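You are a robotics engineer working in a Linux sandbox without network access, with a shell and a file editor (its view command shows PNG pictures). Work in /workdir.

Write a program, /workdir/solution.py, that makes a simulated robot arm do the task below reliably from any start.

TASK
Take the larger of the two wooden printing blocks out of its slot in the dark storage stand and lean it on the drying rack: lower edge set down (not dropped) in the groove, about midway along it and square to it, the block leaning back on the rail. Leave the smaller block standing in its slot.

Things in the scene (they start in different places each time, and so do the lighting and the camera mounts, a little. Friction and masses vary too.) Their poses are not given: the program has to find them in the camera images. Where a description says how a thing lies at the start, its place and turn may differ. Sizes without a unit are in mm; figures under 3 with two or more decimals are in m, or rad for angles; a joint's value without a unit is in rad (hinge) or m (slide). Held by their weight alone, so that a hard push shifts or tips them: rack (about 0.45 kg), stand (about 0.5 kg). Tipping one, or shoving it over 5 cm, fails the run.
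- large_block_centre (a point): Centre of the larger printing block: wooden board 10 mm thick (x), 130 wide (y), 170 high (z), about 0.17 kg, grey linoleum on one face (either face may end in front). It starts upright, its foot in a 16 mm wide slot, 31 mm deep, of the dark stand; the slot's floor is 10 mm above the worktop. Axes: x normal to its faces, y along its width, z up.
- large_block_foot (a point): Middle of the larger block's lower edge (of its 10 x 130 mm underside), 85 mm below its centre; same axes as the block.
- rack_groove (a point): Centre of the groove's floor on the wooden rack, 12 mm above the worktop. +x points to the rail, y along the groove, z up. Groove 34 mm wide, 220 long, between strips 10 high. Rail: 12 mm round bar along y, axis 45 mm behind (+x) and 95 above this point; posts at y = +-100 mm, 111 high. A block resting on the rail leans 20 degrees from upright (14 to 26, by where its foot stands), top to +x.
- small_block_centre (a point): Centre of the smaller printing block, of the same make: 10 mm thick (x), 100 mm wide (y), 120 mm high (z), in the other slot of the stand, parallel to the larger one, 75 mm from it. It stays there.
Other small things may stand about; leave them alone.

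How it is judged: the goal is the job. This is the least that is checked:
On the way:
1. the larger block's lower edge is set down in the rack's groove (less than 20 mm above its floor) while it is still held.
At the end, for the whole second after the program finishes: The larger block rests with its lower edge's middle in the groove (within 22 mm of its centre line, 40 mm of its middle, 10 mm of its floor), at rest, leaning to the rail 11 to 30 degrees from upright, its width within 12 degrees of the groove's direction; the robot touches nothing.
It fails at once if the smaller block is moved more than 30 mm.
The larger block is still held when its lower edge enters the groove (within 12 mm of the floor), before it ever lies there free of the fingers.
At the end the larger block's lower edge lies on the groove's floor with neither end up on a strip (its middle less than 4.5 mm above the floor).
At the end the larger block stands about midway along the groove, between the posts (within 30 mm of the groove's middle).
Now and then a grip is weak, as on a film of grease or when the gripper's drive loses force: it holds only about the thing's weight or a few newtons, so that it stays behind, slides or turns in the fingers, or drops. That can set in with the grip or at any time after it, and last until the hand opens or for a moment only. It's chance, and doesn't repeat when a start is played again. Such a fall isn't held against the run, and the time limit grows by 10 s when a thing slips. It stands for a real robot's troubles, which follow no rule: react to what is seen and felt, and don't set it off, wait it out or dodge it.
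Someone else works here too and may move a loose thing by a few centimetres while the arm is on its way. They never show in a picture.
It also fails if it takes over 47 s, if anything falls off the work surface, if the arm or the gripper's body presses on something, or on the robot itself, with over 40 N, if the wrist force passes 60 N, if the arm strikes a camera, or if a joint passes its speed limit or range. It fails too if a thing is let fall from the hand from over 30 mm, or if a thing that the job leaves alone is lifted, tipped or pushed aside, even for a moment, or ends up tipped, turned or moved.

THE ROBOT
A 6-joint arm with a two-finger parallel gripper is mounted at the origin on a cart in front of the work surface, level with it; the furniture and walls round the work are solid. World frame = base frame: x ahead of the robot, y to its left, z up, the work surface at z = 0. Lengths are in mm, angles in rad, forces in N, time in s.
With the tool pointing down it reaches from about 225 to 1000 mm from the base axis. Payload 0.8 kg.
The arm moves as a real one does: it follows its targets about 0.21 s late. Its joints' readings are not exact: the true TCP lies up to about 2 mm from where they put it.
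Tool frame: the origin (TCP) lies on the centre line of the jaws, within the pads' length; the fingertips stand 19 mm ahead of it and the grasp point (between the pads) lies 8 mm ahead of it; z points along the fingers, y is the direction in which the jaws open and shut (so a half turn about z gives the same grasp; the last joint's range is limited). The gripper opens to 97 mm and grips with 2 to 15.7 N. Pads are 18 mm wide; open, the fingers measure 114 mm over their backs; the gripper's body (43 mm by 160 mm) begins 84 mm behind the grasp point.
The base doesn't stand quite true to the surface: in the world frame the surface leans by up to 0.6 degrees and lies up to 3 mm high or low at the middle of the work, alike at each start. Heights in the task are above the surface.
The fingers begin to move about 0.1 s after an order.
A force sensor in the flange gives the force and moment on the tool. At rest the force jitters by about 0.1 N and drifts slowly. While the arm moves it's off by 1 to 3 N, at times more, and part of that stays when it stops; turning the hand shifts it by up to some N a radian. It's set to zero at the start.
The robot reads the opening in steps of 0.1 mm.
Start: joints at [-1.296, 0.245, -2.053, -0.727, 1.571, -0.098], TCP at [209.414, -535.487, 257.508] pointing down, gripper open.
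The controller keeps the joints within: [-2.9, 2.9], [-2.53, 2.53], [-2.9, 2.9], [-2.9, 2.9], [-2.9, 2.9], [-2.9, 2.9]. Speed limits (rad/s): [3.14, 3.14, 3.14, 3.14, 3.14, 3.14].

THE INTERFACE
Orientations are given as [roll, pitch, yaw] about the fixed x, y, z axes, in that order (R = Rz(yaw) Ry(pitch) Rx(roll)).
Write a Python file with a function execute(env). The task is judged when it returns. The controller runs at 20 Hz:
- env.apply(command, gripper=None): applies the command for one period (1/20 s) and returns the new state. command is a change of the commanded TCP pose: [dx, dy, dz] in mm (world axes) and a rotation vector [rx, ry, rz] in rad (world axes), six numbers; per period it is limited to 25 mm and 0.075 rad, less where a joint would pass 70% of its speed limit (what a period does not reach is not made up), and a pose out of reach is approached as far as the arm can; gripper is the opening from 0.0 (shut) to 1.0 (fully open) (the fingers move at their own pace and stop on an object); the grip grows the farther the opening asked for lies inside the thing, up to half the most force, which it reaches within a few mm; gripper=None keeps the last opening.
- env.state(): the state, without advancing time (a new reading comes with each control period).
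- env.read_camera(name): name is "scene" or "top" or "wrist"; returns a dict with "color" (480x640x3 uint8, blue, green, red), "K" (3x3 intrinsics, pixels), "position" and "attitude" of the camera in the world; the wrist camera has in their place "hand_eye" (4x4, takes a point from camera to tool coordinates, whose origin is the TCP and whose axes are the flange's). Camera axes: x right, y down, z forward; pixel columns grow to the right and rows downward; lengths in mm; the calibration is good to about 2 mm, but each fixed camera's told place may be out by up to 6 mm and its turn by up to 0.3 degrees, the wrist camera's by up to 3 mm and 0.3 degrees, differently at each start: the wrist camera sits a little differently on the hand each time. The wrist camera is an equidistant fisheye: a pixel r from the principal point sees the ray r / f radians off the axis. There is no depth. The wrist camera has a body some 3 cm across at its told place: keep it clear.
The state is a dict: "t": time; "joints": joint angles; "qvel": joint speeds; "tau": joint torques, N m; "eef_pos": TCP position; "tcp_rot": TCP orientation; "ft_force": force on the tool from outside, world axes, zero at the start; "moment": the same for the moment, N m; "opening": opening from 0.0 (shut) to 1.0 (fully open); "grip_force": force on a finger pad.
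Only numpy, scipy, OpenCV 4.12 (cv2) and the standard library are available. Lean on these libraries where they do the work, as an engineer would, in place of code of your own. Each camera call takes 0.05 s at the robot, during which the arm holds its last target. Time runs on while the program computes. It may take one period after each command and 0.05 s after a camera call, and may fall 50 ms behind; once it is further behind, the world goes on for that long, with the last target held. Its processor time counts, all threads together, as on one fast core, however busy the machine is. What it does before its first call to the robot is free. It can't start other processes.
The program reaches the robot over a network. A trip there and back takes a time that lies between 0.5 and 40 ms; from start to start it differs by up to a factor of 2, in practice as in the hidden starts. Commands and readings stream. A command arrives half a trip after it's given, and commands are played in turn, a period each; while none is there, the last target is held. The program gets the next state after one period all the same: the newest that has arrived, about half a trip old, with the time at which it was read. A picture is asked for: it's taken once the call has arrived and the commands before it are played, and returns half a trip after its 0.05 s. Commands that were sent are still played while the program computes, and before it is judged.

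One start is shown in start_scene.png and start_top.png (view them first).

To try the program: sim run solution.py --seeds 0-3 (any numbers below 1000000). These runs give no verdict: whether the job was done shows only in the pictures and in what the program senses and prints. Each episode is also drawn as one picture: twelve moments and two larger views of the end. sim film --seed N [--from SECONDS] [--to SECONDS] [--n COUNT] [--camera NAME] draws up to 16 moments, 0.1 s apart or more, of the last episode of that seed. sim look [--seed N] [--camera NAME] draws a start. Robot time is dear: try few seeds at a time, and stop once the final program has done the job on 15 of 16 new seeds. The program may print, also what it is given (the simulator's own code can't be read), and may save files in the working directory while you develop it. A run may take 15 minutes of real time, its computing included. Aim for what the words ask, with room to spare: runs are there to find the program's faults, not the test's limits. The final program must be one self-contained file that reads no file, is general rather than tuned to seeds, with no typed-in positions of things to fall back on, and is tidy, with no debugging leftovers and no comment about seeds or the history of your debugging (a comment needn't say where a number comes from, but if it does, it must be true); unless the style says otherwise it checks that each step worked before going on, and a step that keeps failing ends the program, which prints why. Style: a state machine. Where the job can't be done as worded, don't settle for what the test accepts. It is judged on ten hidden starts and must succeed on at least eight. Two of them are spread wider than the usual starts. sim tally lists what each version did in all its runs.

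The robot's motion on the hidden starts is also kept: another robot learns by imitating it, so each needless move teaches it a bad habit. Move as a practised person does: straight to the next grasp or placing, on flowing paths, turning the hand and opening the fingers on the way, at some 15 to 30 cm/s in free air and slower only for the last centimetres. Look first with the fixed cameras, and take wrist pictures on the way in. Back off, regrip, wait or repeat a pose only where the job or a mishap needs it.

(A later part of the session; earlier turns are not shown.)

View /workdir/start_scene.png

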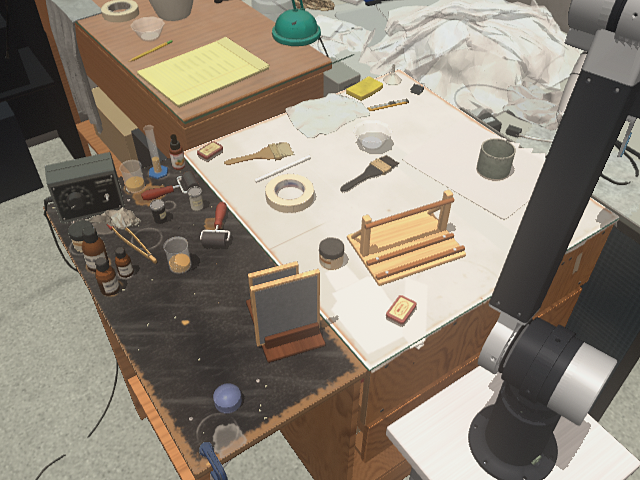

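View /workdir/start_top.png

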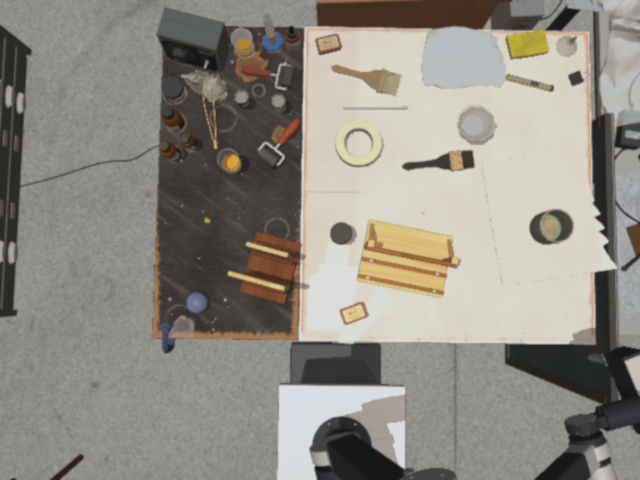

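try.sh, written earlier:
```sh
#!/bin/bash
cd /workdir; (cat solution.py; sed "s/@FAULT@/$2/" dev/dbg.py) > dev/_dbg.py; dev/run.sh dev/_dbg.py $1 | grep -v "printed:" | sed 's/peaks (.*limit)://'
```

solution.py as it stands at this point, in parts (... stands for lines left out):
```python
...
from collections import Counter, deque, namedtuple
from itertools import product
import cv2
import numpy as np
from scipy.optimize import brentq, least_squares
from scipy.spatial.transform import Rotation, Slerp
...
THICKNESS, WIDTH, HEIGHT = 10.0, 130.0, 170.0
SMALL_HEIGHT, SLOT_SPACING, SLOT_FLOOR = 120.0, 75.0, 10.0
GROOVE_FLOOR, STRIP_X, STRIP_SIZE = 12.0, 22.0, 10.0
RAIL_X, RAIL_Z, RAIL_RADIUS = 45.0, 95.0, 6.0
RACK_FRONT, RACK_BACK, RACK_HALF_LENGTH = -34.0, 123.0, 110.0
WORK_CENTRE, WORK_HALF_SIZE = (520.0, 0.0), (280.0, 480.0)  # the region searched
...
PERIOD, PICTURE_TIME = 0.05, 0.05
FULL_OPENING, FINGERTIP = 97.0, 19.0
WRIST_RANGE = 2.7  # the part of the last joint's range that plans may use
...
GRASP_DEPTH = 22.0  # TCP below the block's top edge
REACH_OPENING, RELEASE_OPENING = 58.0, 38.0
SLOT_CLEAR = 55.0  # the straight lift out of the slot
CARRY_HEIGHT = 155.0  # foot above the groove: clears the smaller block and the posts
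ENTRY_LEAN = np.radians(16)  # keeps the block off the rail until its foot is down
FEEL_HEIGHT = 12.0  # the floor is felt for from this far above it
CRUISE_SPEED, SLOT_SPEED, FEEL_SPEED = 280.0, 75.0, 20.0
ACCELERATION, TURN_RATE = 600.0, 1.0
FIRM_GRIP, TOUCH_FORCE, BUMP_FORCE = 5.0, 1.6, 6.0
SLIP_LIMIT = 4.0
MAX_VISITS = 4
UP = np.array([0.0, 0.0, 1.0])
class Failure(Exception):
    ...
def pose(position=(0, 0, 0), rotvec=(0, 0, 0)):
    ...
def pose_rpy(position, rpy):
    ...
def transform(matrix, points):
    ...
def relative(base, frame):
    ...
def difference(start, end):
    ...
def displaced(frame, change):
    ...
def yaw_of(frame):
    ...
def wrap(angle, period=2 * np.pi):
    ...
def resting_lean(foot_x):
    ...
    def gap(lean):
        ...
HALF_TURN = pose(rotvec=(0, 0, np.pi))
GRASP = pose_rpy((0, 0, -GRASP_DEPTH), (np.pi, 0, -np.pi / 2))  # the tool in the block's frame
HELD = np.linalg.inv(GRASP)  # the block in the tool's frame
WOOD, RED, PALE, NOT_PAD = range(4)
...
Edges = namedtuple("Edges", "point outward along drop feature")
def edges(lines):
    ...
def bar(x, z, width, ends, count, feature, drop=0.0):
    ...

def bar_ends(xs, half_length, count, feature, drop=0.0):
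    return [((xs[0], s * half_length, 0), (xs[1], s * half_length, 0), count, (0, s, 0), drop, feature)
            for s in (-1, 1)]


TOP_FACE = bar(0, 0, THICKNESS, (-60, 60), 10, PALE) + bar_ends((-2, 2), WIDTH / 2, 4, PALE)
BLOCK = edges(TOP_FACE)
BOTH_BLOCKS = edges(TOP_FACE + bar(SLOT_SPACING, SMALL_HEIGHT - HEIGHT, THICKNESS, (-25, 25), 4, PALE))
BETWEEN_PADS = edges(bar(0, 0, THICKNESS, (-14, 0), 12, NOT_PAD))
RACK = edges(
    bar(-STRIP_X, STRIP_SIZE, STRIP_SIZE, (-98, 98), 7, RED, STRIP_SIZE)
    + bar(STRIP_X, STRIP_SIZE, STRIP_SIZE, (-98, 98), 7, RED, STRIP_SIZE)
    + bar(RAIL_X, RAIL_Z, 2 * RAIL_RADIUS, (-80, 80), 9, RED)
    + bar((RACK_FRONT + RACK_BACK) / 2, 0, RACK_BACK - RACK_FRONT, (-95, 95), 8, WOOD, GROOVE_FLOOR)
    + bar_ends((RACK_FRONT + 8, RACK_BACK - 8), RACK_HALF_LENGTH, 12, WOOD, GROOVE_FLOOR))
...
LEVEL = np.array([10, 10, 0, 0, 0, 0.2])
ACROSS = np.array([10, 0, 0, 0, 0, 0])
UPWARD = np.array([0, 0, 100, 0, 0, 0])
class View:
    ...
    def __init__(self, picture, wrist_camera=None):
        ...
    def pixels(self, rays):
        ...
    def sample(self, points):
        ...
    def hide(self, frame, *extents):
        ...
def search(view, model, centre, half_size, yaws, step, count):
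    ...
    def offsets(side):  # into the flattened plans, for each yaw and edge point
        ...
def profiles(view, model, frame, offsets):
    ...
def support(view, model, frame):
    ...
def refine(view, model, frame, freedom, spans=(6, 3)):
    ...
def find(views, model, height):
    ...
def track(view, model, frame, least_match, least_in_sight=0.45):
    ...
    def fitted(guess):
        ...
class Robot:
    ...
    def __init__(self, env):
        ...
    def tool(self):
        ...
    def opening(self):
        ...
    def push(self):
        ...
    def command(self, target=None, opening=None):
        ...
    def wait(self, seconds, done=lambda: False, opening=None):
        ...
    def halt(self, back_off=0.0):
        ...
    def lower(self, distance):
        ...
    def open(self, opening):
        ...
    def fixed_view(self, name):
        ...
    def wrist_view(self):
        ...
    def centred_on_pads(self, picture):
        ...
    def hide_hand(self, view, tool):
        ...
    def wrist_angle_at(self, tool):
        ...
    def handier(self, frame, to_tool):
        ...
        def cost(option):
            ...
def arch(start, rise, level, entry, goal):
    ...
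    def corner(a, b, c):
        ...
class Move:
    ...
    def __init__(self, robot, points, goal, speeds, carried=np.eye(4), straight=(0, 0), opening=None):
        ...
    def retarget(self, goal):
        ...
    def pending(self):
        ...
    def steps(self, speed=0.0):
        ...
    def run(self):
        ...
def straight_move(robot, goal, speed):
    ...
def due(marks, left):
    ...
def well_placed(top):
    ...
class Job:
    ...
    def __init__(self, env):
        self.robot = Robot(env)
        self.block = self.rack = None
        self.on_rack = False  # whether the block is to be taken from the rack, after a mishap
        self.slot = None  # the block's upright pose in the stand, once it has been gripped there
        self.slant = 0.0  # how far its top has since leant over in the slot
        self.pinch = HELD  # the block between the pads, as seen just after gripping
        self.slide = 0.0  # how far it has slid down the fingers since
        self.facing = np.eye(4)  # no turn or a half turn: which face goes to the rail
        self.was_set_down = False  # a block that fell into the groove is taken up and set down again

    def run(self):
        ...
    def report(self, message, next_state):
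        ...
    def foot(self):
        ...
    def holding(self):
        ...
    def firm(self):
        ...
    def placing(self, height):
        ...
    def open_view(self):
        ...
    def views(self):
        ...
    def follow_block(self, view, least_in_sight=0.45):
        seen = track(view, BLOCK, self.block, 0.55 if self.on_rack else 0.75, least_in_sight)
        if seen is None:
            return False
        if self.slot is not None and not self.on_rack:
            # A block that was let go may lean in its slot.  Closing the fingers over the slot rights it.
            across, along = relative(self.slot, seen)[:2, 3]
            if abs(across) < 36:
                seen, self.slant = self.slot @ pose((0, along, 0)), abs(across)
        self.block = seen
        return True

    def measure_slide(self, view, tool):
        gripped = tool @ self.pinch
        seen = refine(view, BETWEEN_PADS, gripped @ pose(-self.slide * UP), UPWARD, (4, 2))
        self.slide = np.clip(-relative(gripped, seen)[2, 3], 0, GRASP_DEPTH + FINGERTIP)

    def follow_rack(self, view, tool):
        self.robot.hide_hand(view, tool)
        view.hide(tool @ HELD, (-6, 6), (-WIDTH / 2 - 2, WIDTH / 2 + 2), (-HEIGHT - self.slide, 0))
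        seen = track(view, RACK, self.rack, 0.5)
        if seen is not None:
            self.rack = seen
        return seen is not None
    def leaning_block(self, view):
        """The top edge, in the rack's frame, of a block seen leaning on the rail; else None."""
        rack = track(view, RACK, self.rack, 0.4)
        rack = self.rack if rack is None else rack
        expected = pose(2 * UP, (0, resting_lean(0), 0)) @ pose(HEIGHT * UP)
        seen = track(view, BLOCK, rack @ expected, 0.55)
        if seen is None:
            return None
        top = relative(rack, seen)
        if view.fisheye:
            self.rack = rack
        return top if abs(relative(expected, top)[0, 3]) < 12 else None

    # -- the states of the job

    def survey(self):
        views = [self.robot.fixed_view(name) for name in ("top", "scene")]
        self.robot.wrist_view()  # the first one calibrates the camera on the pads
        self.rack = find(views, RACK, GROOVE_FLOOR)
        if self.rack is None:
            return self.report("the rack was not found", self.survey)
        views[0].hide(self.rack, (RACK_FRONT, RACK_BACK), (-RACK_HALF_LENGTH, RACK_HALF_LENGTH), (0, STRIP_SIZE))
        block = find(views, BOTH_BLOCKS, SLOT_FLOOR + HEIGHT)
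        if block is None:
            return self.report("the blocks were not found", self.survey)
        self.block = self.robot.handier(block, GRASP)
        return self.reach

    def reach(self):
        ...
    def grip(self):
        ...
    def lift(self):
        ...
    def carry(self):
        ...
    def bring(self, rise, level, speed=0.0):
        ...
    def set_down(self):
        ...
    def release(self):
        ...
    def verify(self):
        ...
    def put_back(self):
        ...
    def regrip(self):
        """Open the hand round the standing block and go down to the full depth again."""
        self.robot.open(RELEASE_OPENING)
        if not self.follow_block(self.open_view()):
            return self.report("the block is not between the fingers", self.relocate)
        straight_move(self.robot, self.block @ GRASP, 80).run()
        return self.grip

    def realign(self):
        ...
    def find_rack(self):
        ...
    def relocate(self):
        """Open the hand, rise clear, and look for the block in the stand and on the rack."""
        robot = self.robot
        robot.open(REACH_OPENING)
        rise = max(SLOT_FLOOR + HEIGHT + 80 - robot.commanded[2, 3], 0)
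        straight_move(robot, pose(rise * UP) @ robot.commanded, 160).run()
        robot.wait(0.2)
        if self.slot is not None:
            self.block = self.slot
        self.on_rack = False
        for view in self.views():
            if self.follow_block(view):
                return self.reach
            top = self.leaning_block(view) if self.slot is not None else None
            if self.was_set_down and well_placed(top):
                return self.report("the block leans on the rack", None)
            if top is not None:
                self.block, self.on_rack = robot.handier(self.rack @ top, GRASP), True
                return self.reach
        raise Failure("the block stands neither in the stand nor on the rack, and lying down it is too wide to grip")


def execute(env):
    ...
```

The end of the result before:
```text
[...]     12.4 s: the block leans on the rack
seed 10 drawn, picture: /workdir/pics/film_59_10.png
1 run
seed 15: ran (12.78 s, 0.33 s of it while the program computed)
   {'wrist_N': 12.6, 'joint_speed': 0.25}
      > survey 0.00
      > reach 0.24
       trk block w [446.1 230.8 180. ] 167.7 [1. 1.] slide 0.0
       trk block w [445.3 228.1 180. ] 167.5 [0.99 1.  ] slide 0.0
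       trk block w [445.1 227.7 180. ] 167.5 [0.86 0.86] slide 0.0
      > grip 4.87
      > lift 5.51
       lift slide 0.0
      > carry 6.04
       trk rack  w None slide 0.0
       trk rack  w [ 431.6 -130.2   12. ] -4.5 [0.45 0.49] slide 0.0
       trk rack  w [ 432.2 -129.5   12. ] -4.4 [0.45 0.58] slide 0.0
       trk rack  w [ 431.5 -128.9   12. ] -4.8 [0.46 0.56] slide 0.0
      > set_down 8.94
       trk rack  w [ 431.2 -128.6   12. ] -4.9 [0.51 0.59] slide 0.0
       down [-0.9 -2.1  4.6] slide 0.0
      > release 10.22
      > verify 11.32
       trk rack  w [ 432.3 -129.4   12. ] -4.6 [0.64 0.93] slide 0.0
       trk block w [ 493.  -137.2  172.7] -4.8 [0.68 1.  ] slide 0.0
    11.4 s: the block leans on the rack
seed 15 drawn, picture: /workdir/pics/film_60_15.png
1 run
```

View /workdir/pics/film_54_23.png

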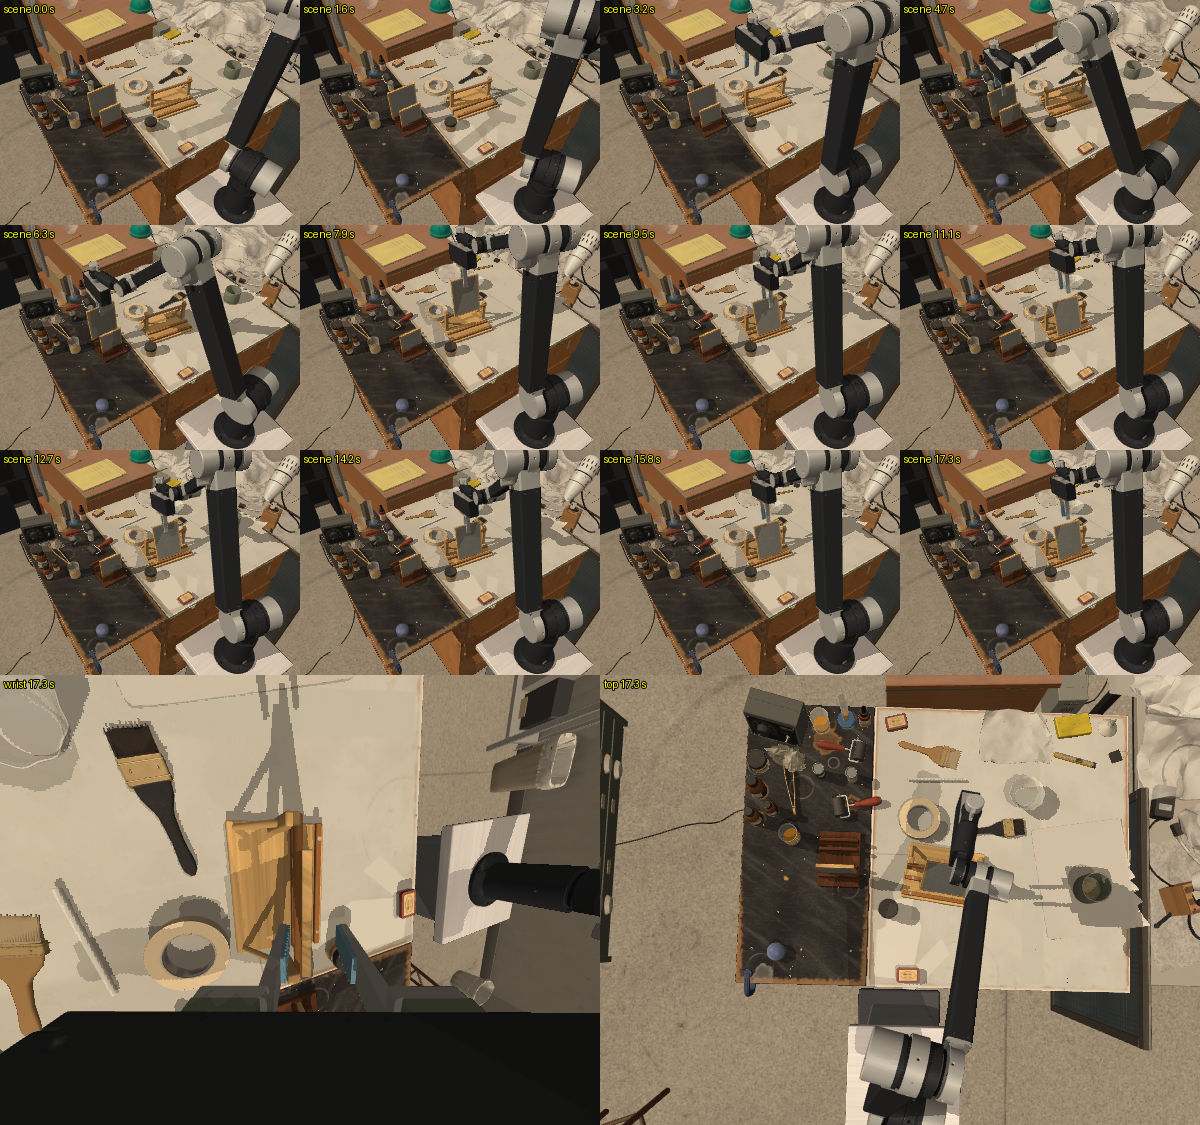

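```bash
cd /workdir; python3 - <<'E'
s=open("solution.py").read()
def rep(a,b):
    global s
    assert s.count(a)==1,a
    s=s.replace(a,b)
def between(a,b,new):
    global s
    i=s.index(a); j=s.index(b,i)
    s=s[:i]+new+s[j:]
rep('''BLOCK = edges(TOP_FACE)
BOTH_BLOCKS = edges(TOP_FACE + bar(SLOT_SPACING, SMALL_HEIGHT - HEIGHT, THICKNESS, (-25, 25), 4, PALE))
''','''SMALL_TOP_FACE = bar(SLOT_SPACING, SMALL_HEIGHT - HEIGHT, THICKNESS, (-25, 25), 4, PALE)  # its middle only
BLOCK, SMALL_BLOCK, BOTH_BLOCKS = edges(TOP_FACE), edges(SMALL_TOP_FACE), edges(TOP_FACE + SMALL_TOP_FACE)
''')
between("        if seen is None:\n            return False\n        if self.slot is not None and not","    def measure_slide",'''        if seen is None:
            return False
        self.block = self.block @ pose((0, relative(self.block, seen)[1, 3], 0)) if self.slant else seen
        return True

    def find_in_stand(self, view):
        """Find the block in its slot after a mishap, when it may have been left leaning there.

        The smaller block shows where the slot is; fingers that close over the slot right the block.
        """
        self.slant = 0.0
        if not self.follow_block(view):
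            return False
        shifts = np.arange(-36, 37, 2.0)
        confirmed = np.array([support(view, SMALL_BLOCK, self.block @ pose((shift, 0, 0)) @ self.to_small)[0]
                              for shift in shifts])
        shift = np.median(shifts[confirmed > confirmed.max() - 0.05])
        if confirmed.max() >= 0.5 and abs(shift) > 6:
            self.block, self.slant = self.block @ pose((shift, 0, 0)), abs(shift)
        return True

''')
rep('''        self.slot = None  # the block's upright pose in the stand, once it has been gripped there
        self.slant = 0.0  # how far its top has since leant over in the slot
''','''        self.slot = None  # the block's pose in the stand, once it has been gripped there
        self.to_small = np.eye(4)  # no turn or a half turn: on which side the smaller block stands
        self.slant = 0.0  # how far the block's top leans over in its slot
''')
rep('''        self.block = self.robot.handier(block, GRASP)
''','''        self.block = self.robot.handier(block, GRASP)
        self.to_small = relative(self.block, block)
''')
rep('''        if not self.follow_block(self.open_view()):
            return self.report("the block is not between the fingers", self.relocate)
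''','''        view = self.open_view()
        if not (self.follow_block(view) if self.on_rack else self.find_in_stand(view)):
            return self.report("the block is not between the fingers", self.relocate)
''')
rep('''            if self.follow_block(view):
                return self.reach''','''            if self.find_in_stand(view):
                return self.reach''')
open("solution.py","w").write(s)
E
dev/try.sh 2 stand:58:25:-20; dev/try.sh 3 up:22:8;  dev/try.sh 5 down:200:8
```

```text
seed 2: ran (15.04 s, 0.28 s of it while the program computed)
   {'wrist_N': 44.95, 'joint_speed': 0.31}; upsets: ['rack was moved 19 mm at 10.4 s']
      > survey 0.00
      > reach 0.23
       trk block w [574.6 122.5 180. ] -17.0 [1. 1.] slide 0.0
       trk block w [574.1 122.4 180. ] -17.2 [0.85 0.89] slide 0.0
    4.4 s: a finger landed on something
      > relocate 4.36
       trk block w [530.  148.1 180. ] -17.2 [0.75 0.75] slide 0.0
      > reach 5.24
       trk block w [529.4 148.  180. ] -17.1 [0.97 1.  ] slide 0.0
       trk block w [529.6 148.1 180. ] -17.1 [0.85 1.  ] slide 0.0
       trk block w [529.8 148.5 180. ] -17.1 [0.78 0.86] slide 0.0
      > grip 6.68
      > lift 7.57
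       lift slide 0.0
      > carry 8.10
       trk rack  w [ 504.2 -188.9   12. ] -13.3 [0.84 0.91] slide 0.0
       trk rack  w [ 503.7 -188.9   12. ] -13.6 [0.53 0.78] slide 0.0
       trk rack  w [ 521.4 -197.    12. ] -13.8 [0.56 0.8 ] slide 0.0
       trk rack  w [ 521.4 -196.7   12. ] -13.8 [0.5  0.66] slide 0.0
      > set_down 11.12
       trk rack  w [ 522.  -196.4   12. ] -14.0 [0.43 0.52] slide 0.0
       down [-1.1 -1.3  4.5] slide 0.0
      > release 12.50
      > verify 13.60
       trk rack  w [ 521.  -196.3   12. ] -13.7 [0.65 0.92] slide 0.0
       trk block w [ 577.9 -211.9  173.5] -13.6 [0.85 1.  ] slide 0.0
    13.7 s: the block leans on the rack
seed 2 drawn, picture: /workdir/pics/film_61_2.png
1 run
seed 3: ran (16.27 s, 0.15 s of it while the program computed)
   {'wrist_N': 4.67, 'joint_speed': 0.32}; upsets: ['rack was moved 25 mm at 10.7 s']
      > survey 0.00
      > reach 0.25
       trk block w [ 488.9 -231.7  180. ] 15.6 [0.99 1.  ] slide 0.0
       trk block w [ 488.8 -231.4  180. ] 15.3 [0.94 1.  ] slide 0.0
       trk block w [ 488.5 -231.2  180. ] 15.2 [0.71 0.82] slide 0.0
      > grip 3.38
      > lift 4.03
       lift slide 0.1
      > carry 4.62
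    5.3 s: the block has slipped out of the fingers
      > relocate 5.28
       trk block w [ 482.1 -212.6  180. ] 14.4 [0.83 1.  ] slide 0.1
      > reach 6.47
       trk block w [ 482.5 -213.1  180. ] 14.5 [0.81 1.  ] slide 0.1
       trk block w [ 482.2 -212.7  180. ] 15.1 [0.91 1.  ] slide 0.1
       trk block w [ 482.1 -212.6  180. ] 15.2 [0.76 0.86] slide 0.1
      > grip 7.91
      > lift 8.55
       lift slide 0.0
      > carry 9.14
       trk rack  w [498.7  99.5  12. ] -10.2 [0.49 0.69] slide 0.0
       trk rack  w [486.6 121.5  12. ] -11.1 [0.47 0.59] slide 0.0
       trk rack  w [484.8 120.4  12. ] -10.9 [0.51 0.67] slide 0.1
       trk rack  w [484.4 120.8  12. ] -10.9 [0.51 0.66] slide 0.1
      > set_down 12.18
       trk rack  w [484.6 120.8  12. ] -11.0 [0.4  0.55] slide 0.1
       down [-4.6 -1.1 -1.4] slide 0.1
      > release 13.77
      > verify 14.87
       trk rack  w [484.2 120.8  12. ] -10.2 [0.74 0.95] slide 0.1
       trk block w [539.4 109.4 174.4] -10.0 [0.66 1.  ] slide 0.1
    15.0 s: the block leans on the rack
seed 3 drawn, picture: /workdir/pics/film_62_3.png
1 run
seed 5: ran (8.86 s, 0.42 s of it while the program computed)
   {'wrist_N': 5.34, 'joint_speed': 0.3}
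      > survey 0.00
      > reach 0.22
       trk block w [ 344.3 -245.1  180. ] -1.3 [0.95 1.  ] slide 0.0
       trk block w [ 343.7 -246.1  180. ] -1.6 [0.98 1.  ] slide 0.0
       trk block w [ 343.7 -245.8  180. ] -1.8 [0.82 0.86] slide 0.0
      > grip 3.16
      > lift 3.74
       lift slide 0.0
      > carry 4.27
       trk rack  w [481. 225.  12.] -13.6 [0.55 0.72] slide 16.2
    6.5 s: the block has slipped out of the fingers
      > relocate 6.54
       trk block w None slide 16.2
       trk rack  w [480.7 224.2  12. ] -13.5 [0.6  0.85] slide 16.2
       trk block w [487.5 188.1 173.4] -12.0 [0.6 1. ] slide 16.2
       trk block f None slide 16.2
       trk rack  f [481.2 227.5  12. ] -12.1 [0.69 1.  ] slide 16.2
       trk block f [475.6 262.1 174.8] -12.4 [0.72 1.  ] slide 16.2
       trk block f None slide 16.2
       trk rack  f [478.3 227.6  12. ] -12.9 [0.45 1.  ] slide 16.2
       trk block f None slide 16.2
    Stopped: the block stands neither in the stand nor on the rack, and lying down it is too wide to grip
seed 5 drawn, picture: /workdir/pics/film_63_5.png
1 run
```

View /workdir/pics/film_63_5.png

```bash
cd /workdir; cat solution.py | sed -n '/^# -* motion/,$p'; python3 -m pyflakes solution.py; awk 'length>120' solution.py
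```

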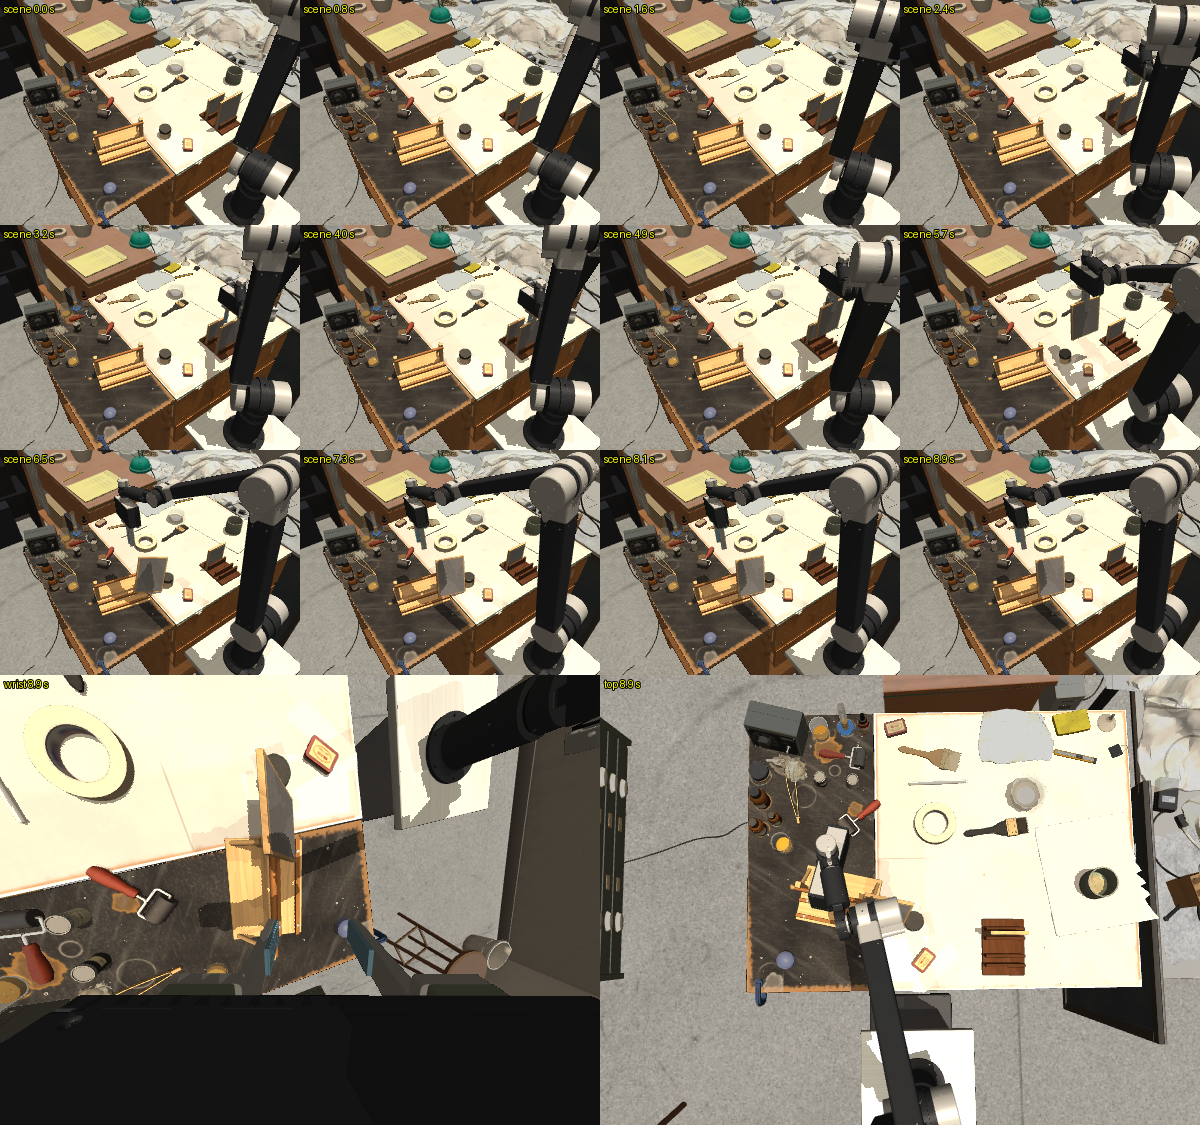

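```text
# ---------------------------------------------------------------- motion

class Robot:
    """The arm's commanded pose and its senses."""

    def __init__(self, env):
        self.env = env
        self.state = env.state()
        self.commanded = self.tool
        self.hand_eye = None
        self.forces = deque([self.state["ft_force"][2]], maxlen=10)
        self.commanded_at = self.state["t"]

    @property
    def tool(self):
        return pose_rpy(self.state["eef_pos"], self.state["tcp_rot"])

    @property
    def opening(self):
        return self.state["opening"] * FULL_OPENING

    @property
    def push(self):
        """How far the upward force on the tool has just risen."""
        return self.forces[-1] - np.median(self.forces)

    def command(self, target=None, opening=None):
        """One period toward the target, in a step small enough for the controller to take whole."""
        change = np.zeros(6) if target is None else difference(self.commanded, target)
        shift, turn = np.linalg.norm(change[:3]), np.linalg.norm(change[3:])
        change /= max(1, shift / 24, turn / 0.07, (turn + shift / np.hypot(*self.commanded[:2, 3])) / 0.09)
        self.commanded = displaced(self.commanded, change)
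        self.commanded_at = self.state["t"]
        self.state = self.env.apply(change, None if opening is None else opening / FULL_OPENING)
        self.forces.append(self.state["ft_force"][2])

    def wait(self, seconds, done=lambda: False, opening=None):
        for _ in range(round(seconds / PERIOD)):
            self.command(opening=opening)
            if done():
                return True
        return False

    def halt(self, back_off=0.0):
        """Take back the part of a rise or descent that the arm has not yet made, and back off upward."""
        target = pose((self.tool[2, 3] + back_off - self.commanded[2, 3]) * UP) @ self.commanded
        while abs(target[2, 3] - self.commanded[2, 3]) > 0.1:
            self.command(target)

    def lower(self, distance):
        """Go slowly down until something is touched; False if nothing is."""
        for _ in range(int(distance / (FEEL_SPEED * PERIOD))):
            self.command(pose(-FEEL_SPEED * PERIOD * UP) @ self.commanded)
            if self.push > TOUCH_FORCE:
                self.halt()
                return True
        return False

    def open(self, opening):
        if not self.wait(1.0, lambda: self.opening > 0.7 * opening, opening):
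            raise Failure("the fingers do not open")

    def fixed_view(self, name):
        view = View(self.env.read_camera(name))
        self.state = self.env.state()
        return view

    def wrist_view(self):
        """A wrist picture, and the tool's pose at the moment it was taken."""
        before, start = self.tool, self.state["t"]
        picture = self.env.read_camera("wrist")
        self.state = self.env.state()
        share = 1 - PICTURE_TIME / max(self.state["t"] - start, PICTURE_TIME)
        tool = displaced(before, share * difference(before, self.tool))
        if self.hand_eye is None:
            self.hand_eye = self.centred_on_pads(picture)
        return View(picture, tool @ self.hand_eye), tool

    def centred_on_pads(self, picture):
        """The wrist camera's place, corrected sideways so that the open pads lie evenly about the TCP."""
        told = picture["hand_eye"]
        view = View(picture, told)
        gap = edges(bar(0, 0, self.opening, (-5, 5), 8, NOT_PAD))
        expected = pose((0, 0, FINGERTIP - 1), (0, 0, np.pi / 2))
        seen = refine(view, gap, expected, ACROSS + UPWARD / 20)
        return pose((0, -seen[1, 3], 0)) @ told if support(view, gap, seen)[0] > 0.6 else told

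    def hide_hand(self, view, tool):
        view.hide(tool, (-60, 12), (-120, 120), (-100, -76))
        for side in (-1, 1):
            inner = side * self.opening / 2
            view.hide(tool, (-10, 10), (inner, inner + side * 10), (-76, FINGERTIP + 1))
            view.hide(tool, (-21, 21), (inner + side * 8, side * 90), (-90, -76))

    def wrist_angle_at(self, tool):
        """Roughly the last joint's angle once the downward hand has turned the short way to a pose."""
        now = self.tool
        swing = np.arctan2(tool[1, 3], tool[0, 3]) - np.arctan2(now[1, 3], now[0, 3])
        return self.state["joints"][5] + swing - wrap(yaw_of(tool) - yaw_of(now))

    def handier(self, frame, to_tool):
        """The frame or its half turn: the one with less turning of the hand, within the wrist's range."""
        def cost(option):
            tool = option @ to_tool
            excess = max(abs(self.wrist_angle_at(tool)) - WRIST_RANGE, 0)
            return 100 * excess + abs(wrap(yaw_of(tool) - yaw_of(self.commanded)))
        return min(frame, frame @ HALF_TURN, key=cost)


def arch(start, rise, level, entry, goal):
    """Points from start straight up by rise, round and along at a level, round to entry and on to goal."""
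    def corner(a, b, c):
        u = np.linspace(0, 1, 16)[:, None]
        return (1 - u) ** 2 * a + 2 * u * (1 - u) * b + u ** 2 * c

    risen = start + rise * UP
    level = max(level, risen[2], entry[2])
    first, second = np.r_[risen[:2], level], np.r_[entry[:2], level]
    run = (second - first) * min(0.5, 120 / (np.linalg.norm(second - first) + 1e-9))
    return np.vstack([start, corner(risen, first, first + run), corner(second - run, second, entry), goal])


class Move:
    """Takes a frame fixed to the tool along a path to a goal that may be corrected on the way.

    `speeds` are (distance left, speed) pairs; the turn is made between `straight` distances from the two ends.
    """

    def __init__(self, robot, points, goal, speeds, carried=np.eye(4), straight=(0, 0), opening=None):
        self.robot, self.points, self.planned, self.opening = robot, np.array(points), goal, opening
        self.speeds, self.to_tool = np.transpose(speeds), np.linalg.inv(carried)
        self.along = np.r_[0, np.cumsum(np.linalg.norm(np.diff(self.points, axis=0), axis=1))]
        self.length = self.along[-1]
        self.turn = Slerp([0, 1], Rotation.from_matrix([(robot.commanded @ carried)[:3, :3], goal[:3, :3]]))
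        self.turn_from = min(straight[0], 0.4 * self.length)
        self.turn_over = max(self.length - straight[1] - self.turn_from, 0.2 * self.length, 1e-6)
        angle = np.linalg.norm(difference(robot.commanded @ carried, goal)[3:])
        self.top_speed = TURN_RATE * self.turn_over / (angle + 1e-6)
        self.correction, self.wanted = np.zeros(6), np.zeros(6)

    def retarget(self, goal):
        self.wanted = difference(self.planned, goal)

    @property
    def pending(self):
        """Sideways distance of the correction that is still to be made."""
        return np.linalg.norm((self.wanted - self.correction)[:2])

    def steps(self, speed=0.0):
        """Run the move from a starting speed, a period at a time; yields the distance left."""
        gone = 0.0
        while gone < self.length or self.pending > 0.5:
            # After a picture, some of the time lost is made up, which keeps the arm's speed even.
            elapsed = np.clip(self.robot.state["t"] - self.robot.commanded_at, PERIOD, 2 * PERIOD) if gone else PERIOD
            speed = min(speed + ACCELERATION * PERIOD, np.interp(self.length - gone, *self.speeds), self.top_speed)
            if self.length - gone < 70:  # close to the goal, a large correction comes first
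                speed *= np.clip((14 - self.pending) / 8, 0, 1)
            gone = min(gone + speed * elapsed, self.length)
            self.correction += (self.wanted - self.correction) * min(0.35, 6 / (self.pending + 1e-9))
            share = np.clip((gone - self.turn_from) / self.turn_over, 0, 1)
            frame = pose([np.interp(gone, self.along, axis) for axis in self.points.T],
                         self.turn(share ** 2 * (3 - 2 * share)).as_rotvec())
            self.robot.command(displaced(frame, self.correction) @ self.to_tool, self.opening)
            yield self.length - gone

    def run(self):
        for _ in self.steps():
            pass


def straight_move(robot, goal, speed):
    return Move(robot, [robot.commanded[:3, 3], goal[:3, 3]], goal, [(0, 30), (25, speed)])


def due(marks, left):
    """True when the distance left has passed the next marks, which are then used up."""
    passed = [mark for mark in marks if left <= mark]
    marks[:] = [mark for mark in marks if left > mark]
    return bool(passed)


# ---------------------------------------------------------------- the job

def well_placed(top):
    """Whether a leaning block's top edge, in the rack's frame, is midway along the groove and square to it."""
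    return top is not None and abs(top[1, 3]) < 25 and abs(yaw_of(top)) < np.radians(8)


class Job:
    """Each state is a method that returns the next state, or None when the job is done."""

    def __init__(self, env):
        self.robot = Robot(env)
        self.block = self.rack = None
        self.on_rack = False  # whether the block is to be taken from the rack, after a mishap
        self.slot = None  # the block's pose in the stand, once it has been gripped there
        self.to_small = np.eye(4)  # no turn or a half turn: on which side the smaller block stands
        self.slant = 0.0  # how far the block's top leans over in its slot
        self.pinch = HELD  # the block between the pads, as seen just after gripping
        self.slide = 0.0  # how far it has slid down the fingers since
        self.facing = np.eye(4)  # no turn or a half turn: which face goes to the rail
        self.was_set_down = False  # a block that fell into the groove is taken up and set down again

    def run(self):
        state, visits = self.survey, Counter()
        while state:
            visits[state.__name__] += 1
            if visits[state.__name__] > MAX_VISITS:
                raise Failure(f"'{state.__name__}' was tried {MAX_VISITS} times without success")
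            state = state()

    def report(self, message, next_state):
        print(f"{self.robot.state['t']:.1f} s: {message}")
        return next_state

    # -- what is known and seen

    @property
    def foot(self):
        """The held block's lower edge in the tool's frame."""
        return HELD @ pose(-(HEIGHT + self.slide) * UP)

    @property
    def holding(self):
        return abs(self.robot.opening - THICKNESS) < 4

    @property
    def firm(self):
        return self.holding and self.robot.state["grip_force"] > FIRM_GRIP

    def placing(self, height):
        """The foot's pose at a height above the groove's floor."""
        return self.rack @ pose((height + THICKNESS / 2 * np.sin(ENTRY_LEAN)) * UP, (0, ENTRY_LEAN, 0)) @ self.facing

    def open_view(self):
        view, tool = self.robot.wrist_view()
        self.robot.hide_hand(view, tool)
        return view

    def views(self):
        """The cameras in turn; a picture is only taken when it is needed."""
        yield self.open_view()
        yield from map(self.robot.fixed_view, ("scene", "top"))

    def follow_block(self, view, least_in_sight=0.45):
        seen = track(view, BLOCK, self.block, 0.55 if self.on_rack else 0.75, least_in_sight)
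        if seen is None:
            return False
        self.block = self.block @ pose((0, relative(self.block, seen)[1, 3], 0)) if self.slant else seen
        return True

    def find_in_stand(self, view):
        """Find the block in its slot after a mishap, when it may have been left leaning there.

        The smaller block shows where the slot is; fingers that close over the slot right the block.
        """
        self.slant = 0.0
        if not self.follow_block(view):
            return False
        shifts = np.arange(-36, 37, 2.0)
        confirmed = np.array([support(view, SMALL_BLOCK, self.block @ pose((shift, 0, 0)) @ self.to_small)[0]
                              for shift in shifts])
        shift = np.median(shifts[confirmed > confirmed.max() - 0.05])
        if confirmed.max() >= 0.5 and abs(shift) > 6:
            self.block, self.slant = self.block @ pose((shift, 0, 0)), abs(shift)
        return True

    def measure_slide(self, view, tool):
        gripped = tool @ self.pinch
        seen = refine(view, BETWEEN_PADS, gripped @ pose(-self.slide * UP), UPWARD, (4, 2))
        self.slide = np.clip(-relative(gripped, seen)[2, 3], 0, GRASP_DEPTH + FINGERTIP)

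    def follow_rack(self, view, tool):
        self.robot.hide_hand(view, tool)
        view.hide(tool @ HELD, (-6, 6), (-WIDTH / 2 - 2, WIDTH / 2 + 2), (-HEIGHT - self.slide, 0))
        seen = track(view, RACK, self.rack, 0.5)
        if seen is not None:
            self.rack = seen
        return seen is not None

    def leaning_block(self, view):
        """The top edge, in the rack's frame, of a block seen leaning on the rail; else None."""
        rack = track(view, RACK, self.rack, 0.4)
        rack = self.rack if rack is None else rack
        expected = pose(2 * UP, (0, resting_lean(0), 0)) @ pose(HEIGHT * UP)
        seen = track(view, BLOCK, rack @ expected, 0.55)
        if seen is None:
            return None
        top = relative(rack, seen)
        if view.fisheye:
            self.rack = rack
        return top if abs(relative(expected, top)[0, 3]) < 12 else None

    # -- the states of the job

    def survey(self):
        views = [self.robot.fixed_view(name) for name in ("top", "scene")]
        self.robot.wrist_view()  # the first one calibrates the camera on the pads
        self.rack = find(views, RACK, GROOVE_FLOOR)
        if self.rack is None:
            return self.report("the rack was not found", self.survey)
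        views[0].hide(self.rack, (RACK_FRONT, RACK_BACK), (-RACK_HALF_LENGTH, RACK_HALF_LENGTH), (0, STRIP_SIZE))
        block = find(views, BOTH_BLOCKS, SLOT_FLOOR + HEIGHT)
        if block is None:
            return self.report("the blocks were not found", self.survey)
        self.block = self.robot.handier(block, GRASP)
        self.to_small = relative(self.block, block)
        return self.reach

    def reach(self):
        """Swing over the block and down round its top edge."""
        robot, goal = self.robot, self.block @ GRASP
        start, entry = robot.commanded[:3, 3], transform(self.block, (FINGERTIP + 14) * UP)
        level = entry[2] + min(0.25 * np.linalg.norm((entry - start)[:2]), 70)
        move = Move(robot, arch(start, max(entry[2] - start[2], 0), level, entry, goal[:3, 3]), goal,
                    [(0, 35), (20, 75), (50, 95), (130, 200), (210, CRUISE_SPEED)], straight=(0, 80),
                    opening=min(REACH_OPENING + 2 * self.slant, FULL_OPENING))
        marks = [85, 44, 15]
        for left in move.steps():
            if left < 50 and robot.push > BUMP_FORCE:
                robot.halt(back_off=15)
                return self.report("a finger landed on something", self.relocate)
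            if due(marks, left):
                above = left > 44  # from here a fit needs both ends of the block in sight
                seen = self.follow_block(self.open_view(), 0.95 if above else 0.45)
                move.retarget(self.block @ GRASP)
                if not above and (not seen or move.pending > 16):
                    robot.halt()
                    return self.report("the block is not under the hand", self.reach if seen else self.relocate)
        return self.grip

    def grip(self):
        robot = self.robot
        if not robot.wait(1.0, lambda: self.firm, opening=0):
            return self.report(f"no firm grip ({robot.opening:.1f} mm, {robot.state['grip_force']:.1f} N)",
                               self.regrip if self.holding else self.relocate)
        view, tool = robot.wrist_view()
        self.pinch = relative(tool, refine(view, BETWEEN_PADS, tool @ HELD, ACROSS + UPWARD, (4, 2)))
        self.slide, self.slant, self.was_set_down = 0.0, 0.0, False
        leaning = self.rack @ pose(rotvec=(0, ENTRY_LEAN, 0))
        self.facing = relative(leaning, robot.handier(leaning, np.linalg.inv(self.foot)))
        if self.on_rack:
            return self.realign
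        self.slot = self.block
        return self.lift

    def lift(self):
        """Start the block out of its slot, and check that it follows while the slot still holds its foot."""
        robot = self.robot
        start = robot.tool[2, 3]
        for _ in straight_move(robot, pose(SLOT_CLEAR * UP) @ robot.commanded, SLOT_SPEED).steps():
            if not self.firm or robot.tool[2, 3] - start > 7:
                break
        self.measure_slide(*robot.wrist_view())
        if not self.firm or self.slide > SLIP_LIMIT:
            return self.report("the grip is slipping", self.put_back)
        return self.carry

    def carry(self):
        """Draw the block clear of its slot and swing it over to just above the groove."""
        lifted = self.robot.commanded[2, 3] - (self.slot @ GRASP)[2, 3]
        return self.bring(max(SLOT_CLEAR - lifted, 0), CARRY_HEIGHT, SLOT_SPEED)

    def bring(self, rise, level, speed=0.0):
        """Take the held block straight up, across at a level above the groove, and down to it."""
        robot, foot, goal, slide = self.robot, self.foot, self.placing(FEEL_HEIGHT), self.slide
        points = arch((robot.commanded @ foot)[:3, 3], rise, self.rack[2, 3] + level,
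                      self.placing(min(level, 45))[:3, 3], goal[:3, 3])
        move = Move(robot, points, goal, [(0, FEEL_SPEED), (12, 65), (45, 130), (170, CRUISE_SPEED)],
                    foot, straight=(rise + 40, 50))
        marks, seen = [180, 70, 16, 0], False
        for left in move.steps(speed):
            if not self.holding:
                robot.halt()
                return self.report("the block has slipped out of the fingers", self.relocate)
            if left < 60 and robot.push > BUMP_FORCE:
                robot.halt(back_off=10)
                self.follow_rack(*robot.wrist_view())
                return self.report("the block met something above the groove", self.realign)
            if due(marks, left):
                view, tool = robot.wrist_view()
                self.measure_slide(view, tool)
                seen |= self.follow_rack(view, tool)
                move.retarget(self.placing(FEEL_HEIGHT) @ pose((self.slide - slide) * UP))
                if left <= 16 and not seen:
                    robot.halt()
                    return self.report("the rack is not under the block", self.find_rack)
                if left == 0 and move.pending > 5:
                    return self.report("the rack has been moved", self.realign)
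                if left == 0:
                    break
        return self.set_down

    def set_down(self):
        """Feel for the groove's floor, check the place, and tip the block back to the rail."""
        robot = self.robot
        touched = robot.lower(FEEL_HEIGHT + 15)  # a weak grip may slide down the standing block unfelt
        if not self.holding:
            return self.report("the block has slipped out of the fingers", self.relocate)
        foot = robot.tool @ self.foot
        self.follow_rack(*robot.wrist_view())
        x, y, z = relative(self.rack, foot)[:3, 3]
        if abs(x) > 9 or abs(y) > 15:
            return self.report(f"the foot is off the groove's centre by ({x:.0f}, {y:.0f}) mm", self.realign)
        if not touched:
            self.slide += z
        foot, turn = robot.commanded @ self.foot, self.rack[:3, 1] * (resting_lean(x) - 0.01 - ENTRY_LEAN)
        for share in (1 - np.cos(np.linspace(0, np.pi, 8)[1:])) / 2:
            robot.command(displaced(foot, np.r_[0, 0, 0, share * turn]) @ np.linalg.inv(self.foot))
        robot.wait(0.1)
        self.was_set_down = True
        return self.release

    def release(self):
        robot = self.robot
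        robot.open(RELEASE_OPENING)
        straight_move(robot, robot.commanded @ pose(-(GRASP_DEPTH + FINGERTIP + 25) * UP), 160).run()
        robot.wait(0.15)
        return self.verify

    def verify(self):
        if any(well_placed(self.leaning_block(view)) for view in self.views()):
            return self.report("the block leans on the rack", None)
        return self.report("the block is not seen leaning midway along the rail", self.relocate)

    # -- the states for mishaps

    def put_back(self):
        """Let a slipping block down in its slot again."""
        self.robot.halt()
        self.robot.lower(self.robot.commanded[2, 3] - (self.slot @ GRASP)[2, 3] + 2)
        return self.regrip

    def regrip(self):
        """Open the hand round the standing block and go down to the full depth again."""
        self.robot.open(RELEASE_OPENING)
        view = self.open_view()
        if not (self.follow_block(view) if self.on_rack else self.find_in_stand(view)):
            return self.report("the block is not between the fingers", self.relocate)
        straight_move(self.robot, self.block @ GRASP, 80).run()
        return self.grip

    def realign(self):
        """Bring the held block over the groove from close by."""
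        height = relative(self.rack, self.robot.commanded @ self.foot)[2, 3]
        return self.bring(max(30 - height, 0), 35)

    def find_rack(self):
        """Rise, and look for the rack with the fixed cameras when the wrist camera has lost it."""
        rise = max(CARRY_HEIGHT - relative(self.rack, self.robot.commanded @ self.foot)[2, 3], 0)
        straight_move(self.robot, pose(rise * UP) @ self.robot.commanded, 160).run()
        rack = find([self.robot.fixed_view(name) for name in ("scene", "top")], RACK, GROOVE_FLOOR)
        if rack is None:
            return self.report("the rack was not found", self.find_rack)
        self.rack = rack
        return self.bring(0, CARRY_HEIGHT)

    def relocate(self):
        """Open the hand, rise clear, and look for the block in the stand and on the rack."""
        robot = self.robot
        robot.open(REACH_OPENING)
        rise = max(SLOT_FLOOR + HEIGHT + 80 - robot.commanded[2, 3], 0)
        straight_move(robot, pose(rise * UP) @ robot.commanded, 160).run()
        robot.wait(0.2)
        if self.slot is not None:
            self.block = self.slot
        self.on_rack = False
        for view in self.views():
            if self.find_in_stand(view):
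                return self.reach
            top = self.leaning_block(view) if self.slot is not None else None
            if self.was_set_down and well_placed(top):
                return self.report("the block leans on the rack", None)
            if top is not None:
                self.block, self.on_rack = robot.handier(self.rack @ top, GRASP), True
                return self.reach
        raise Failure("the block stands neither in the stand nor on the rack, and lying down it is too wide to grip")


def execute(env):
    try:
        Job(env).run()
    except Failure as failure:
        print(f"Stopped: {failure}")
```

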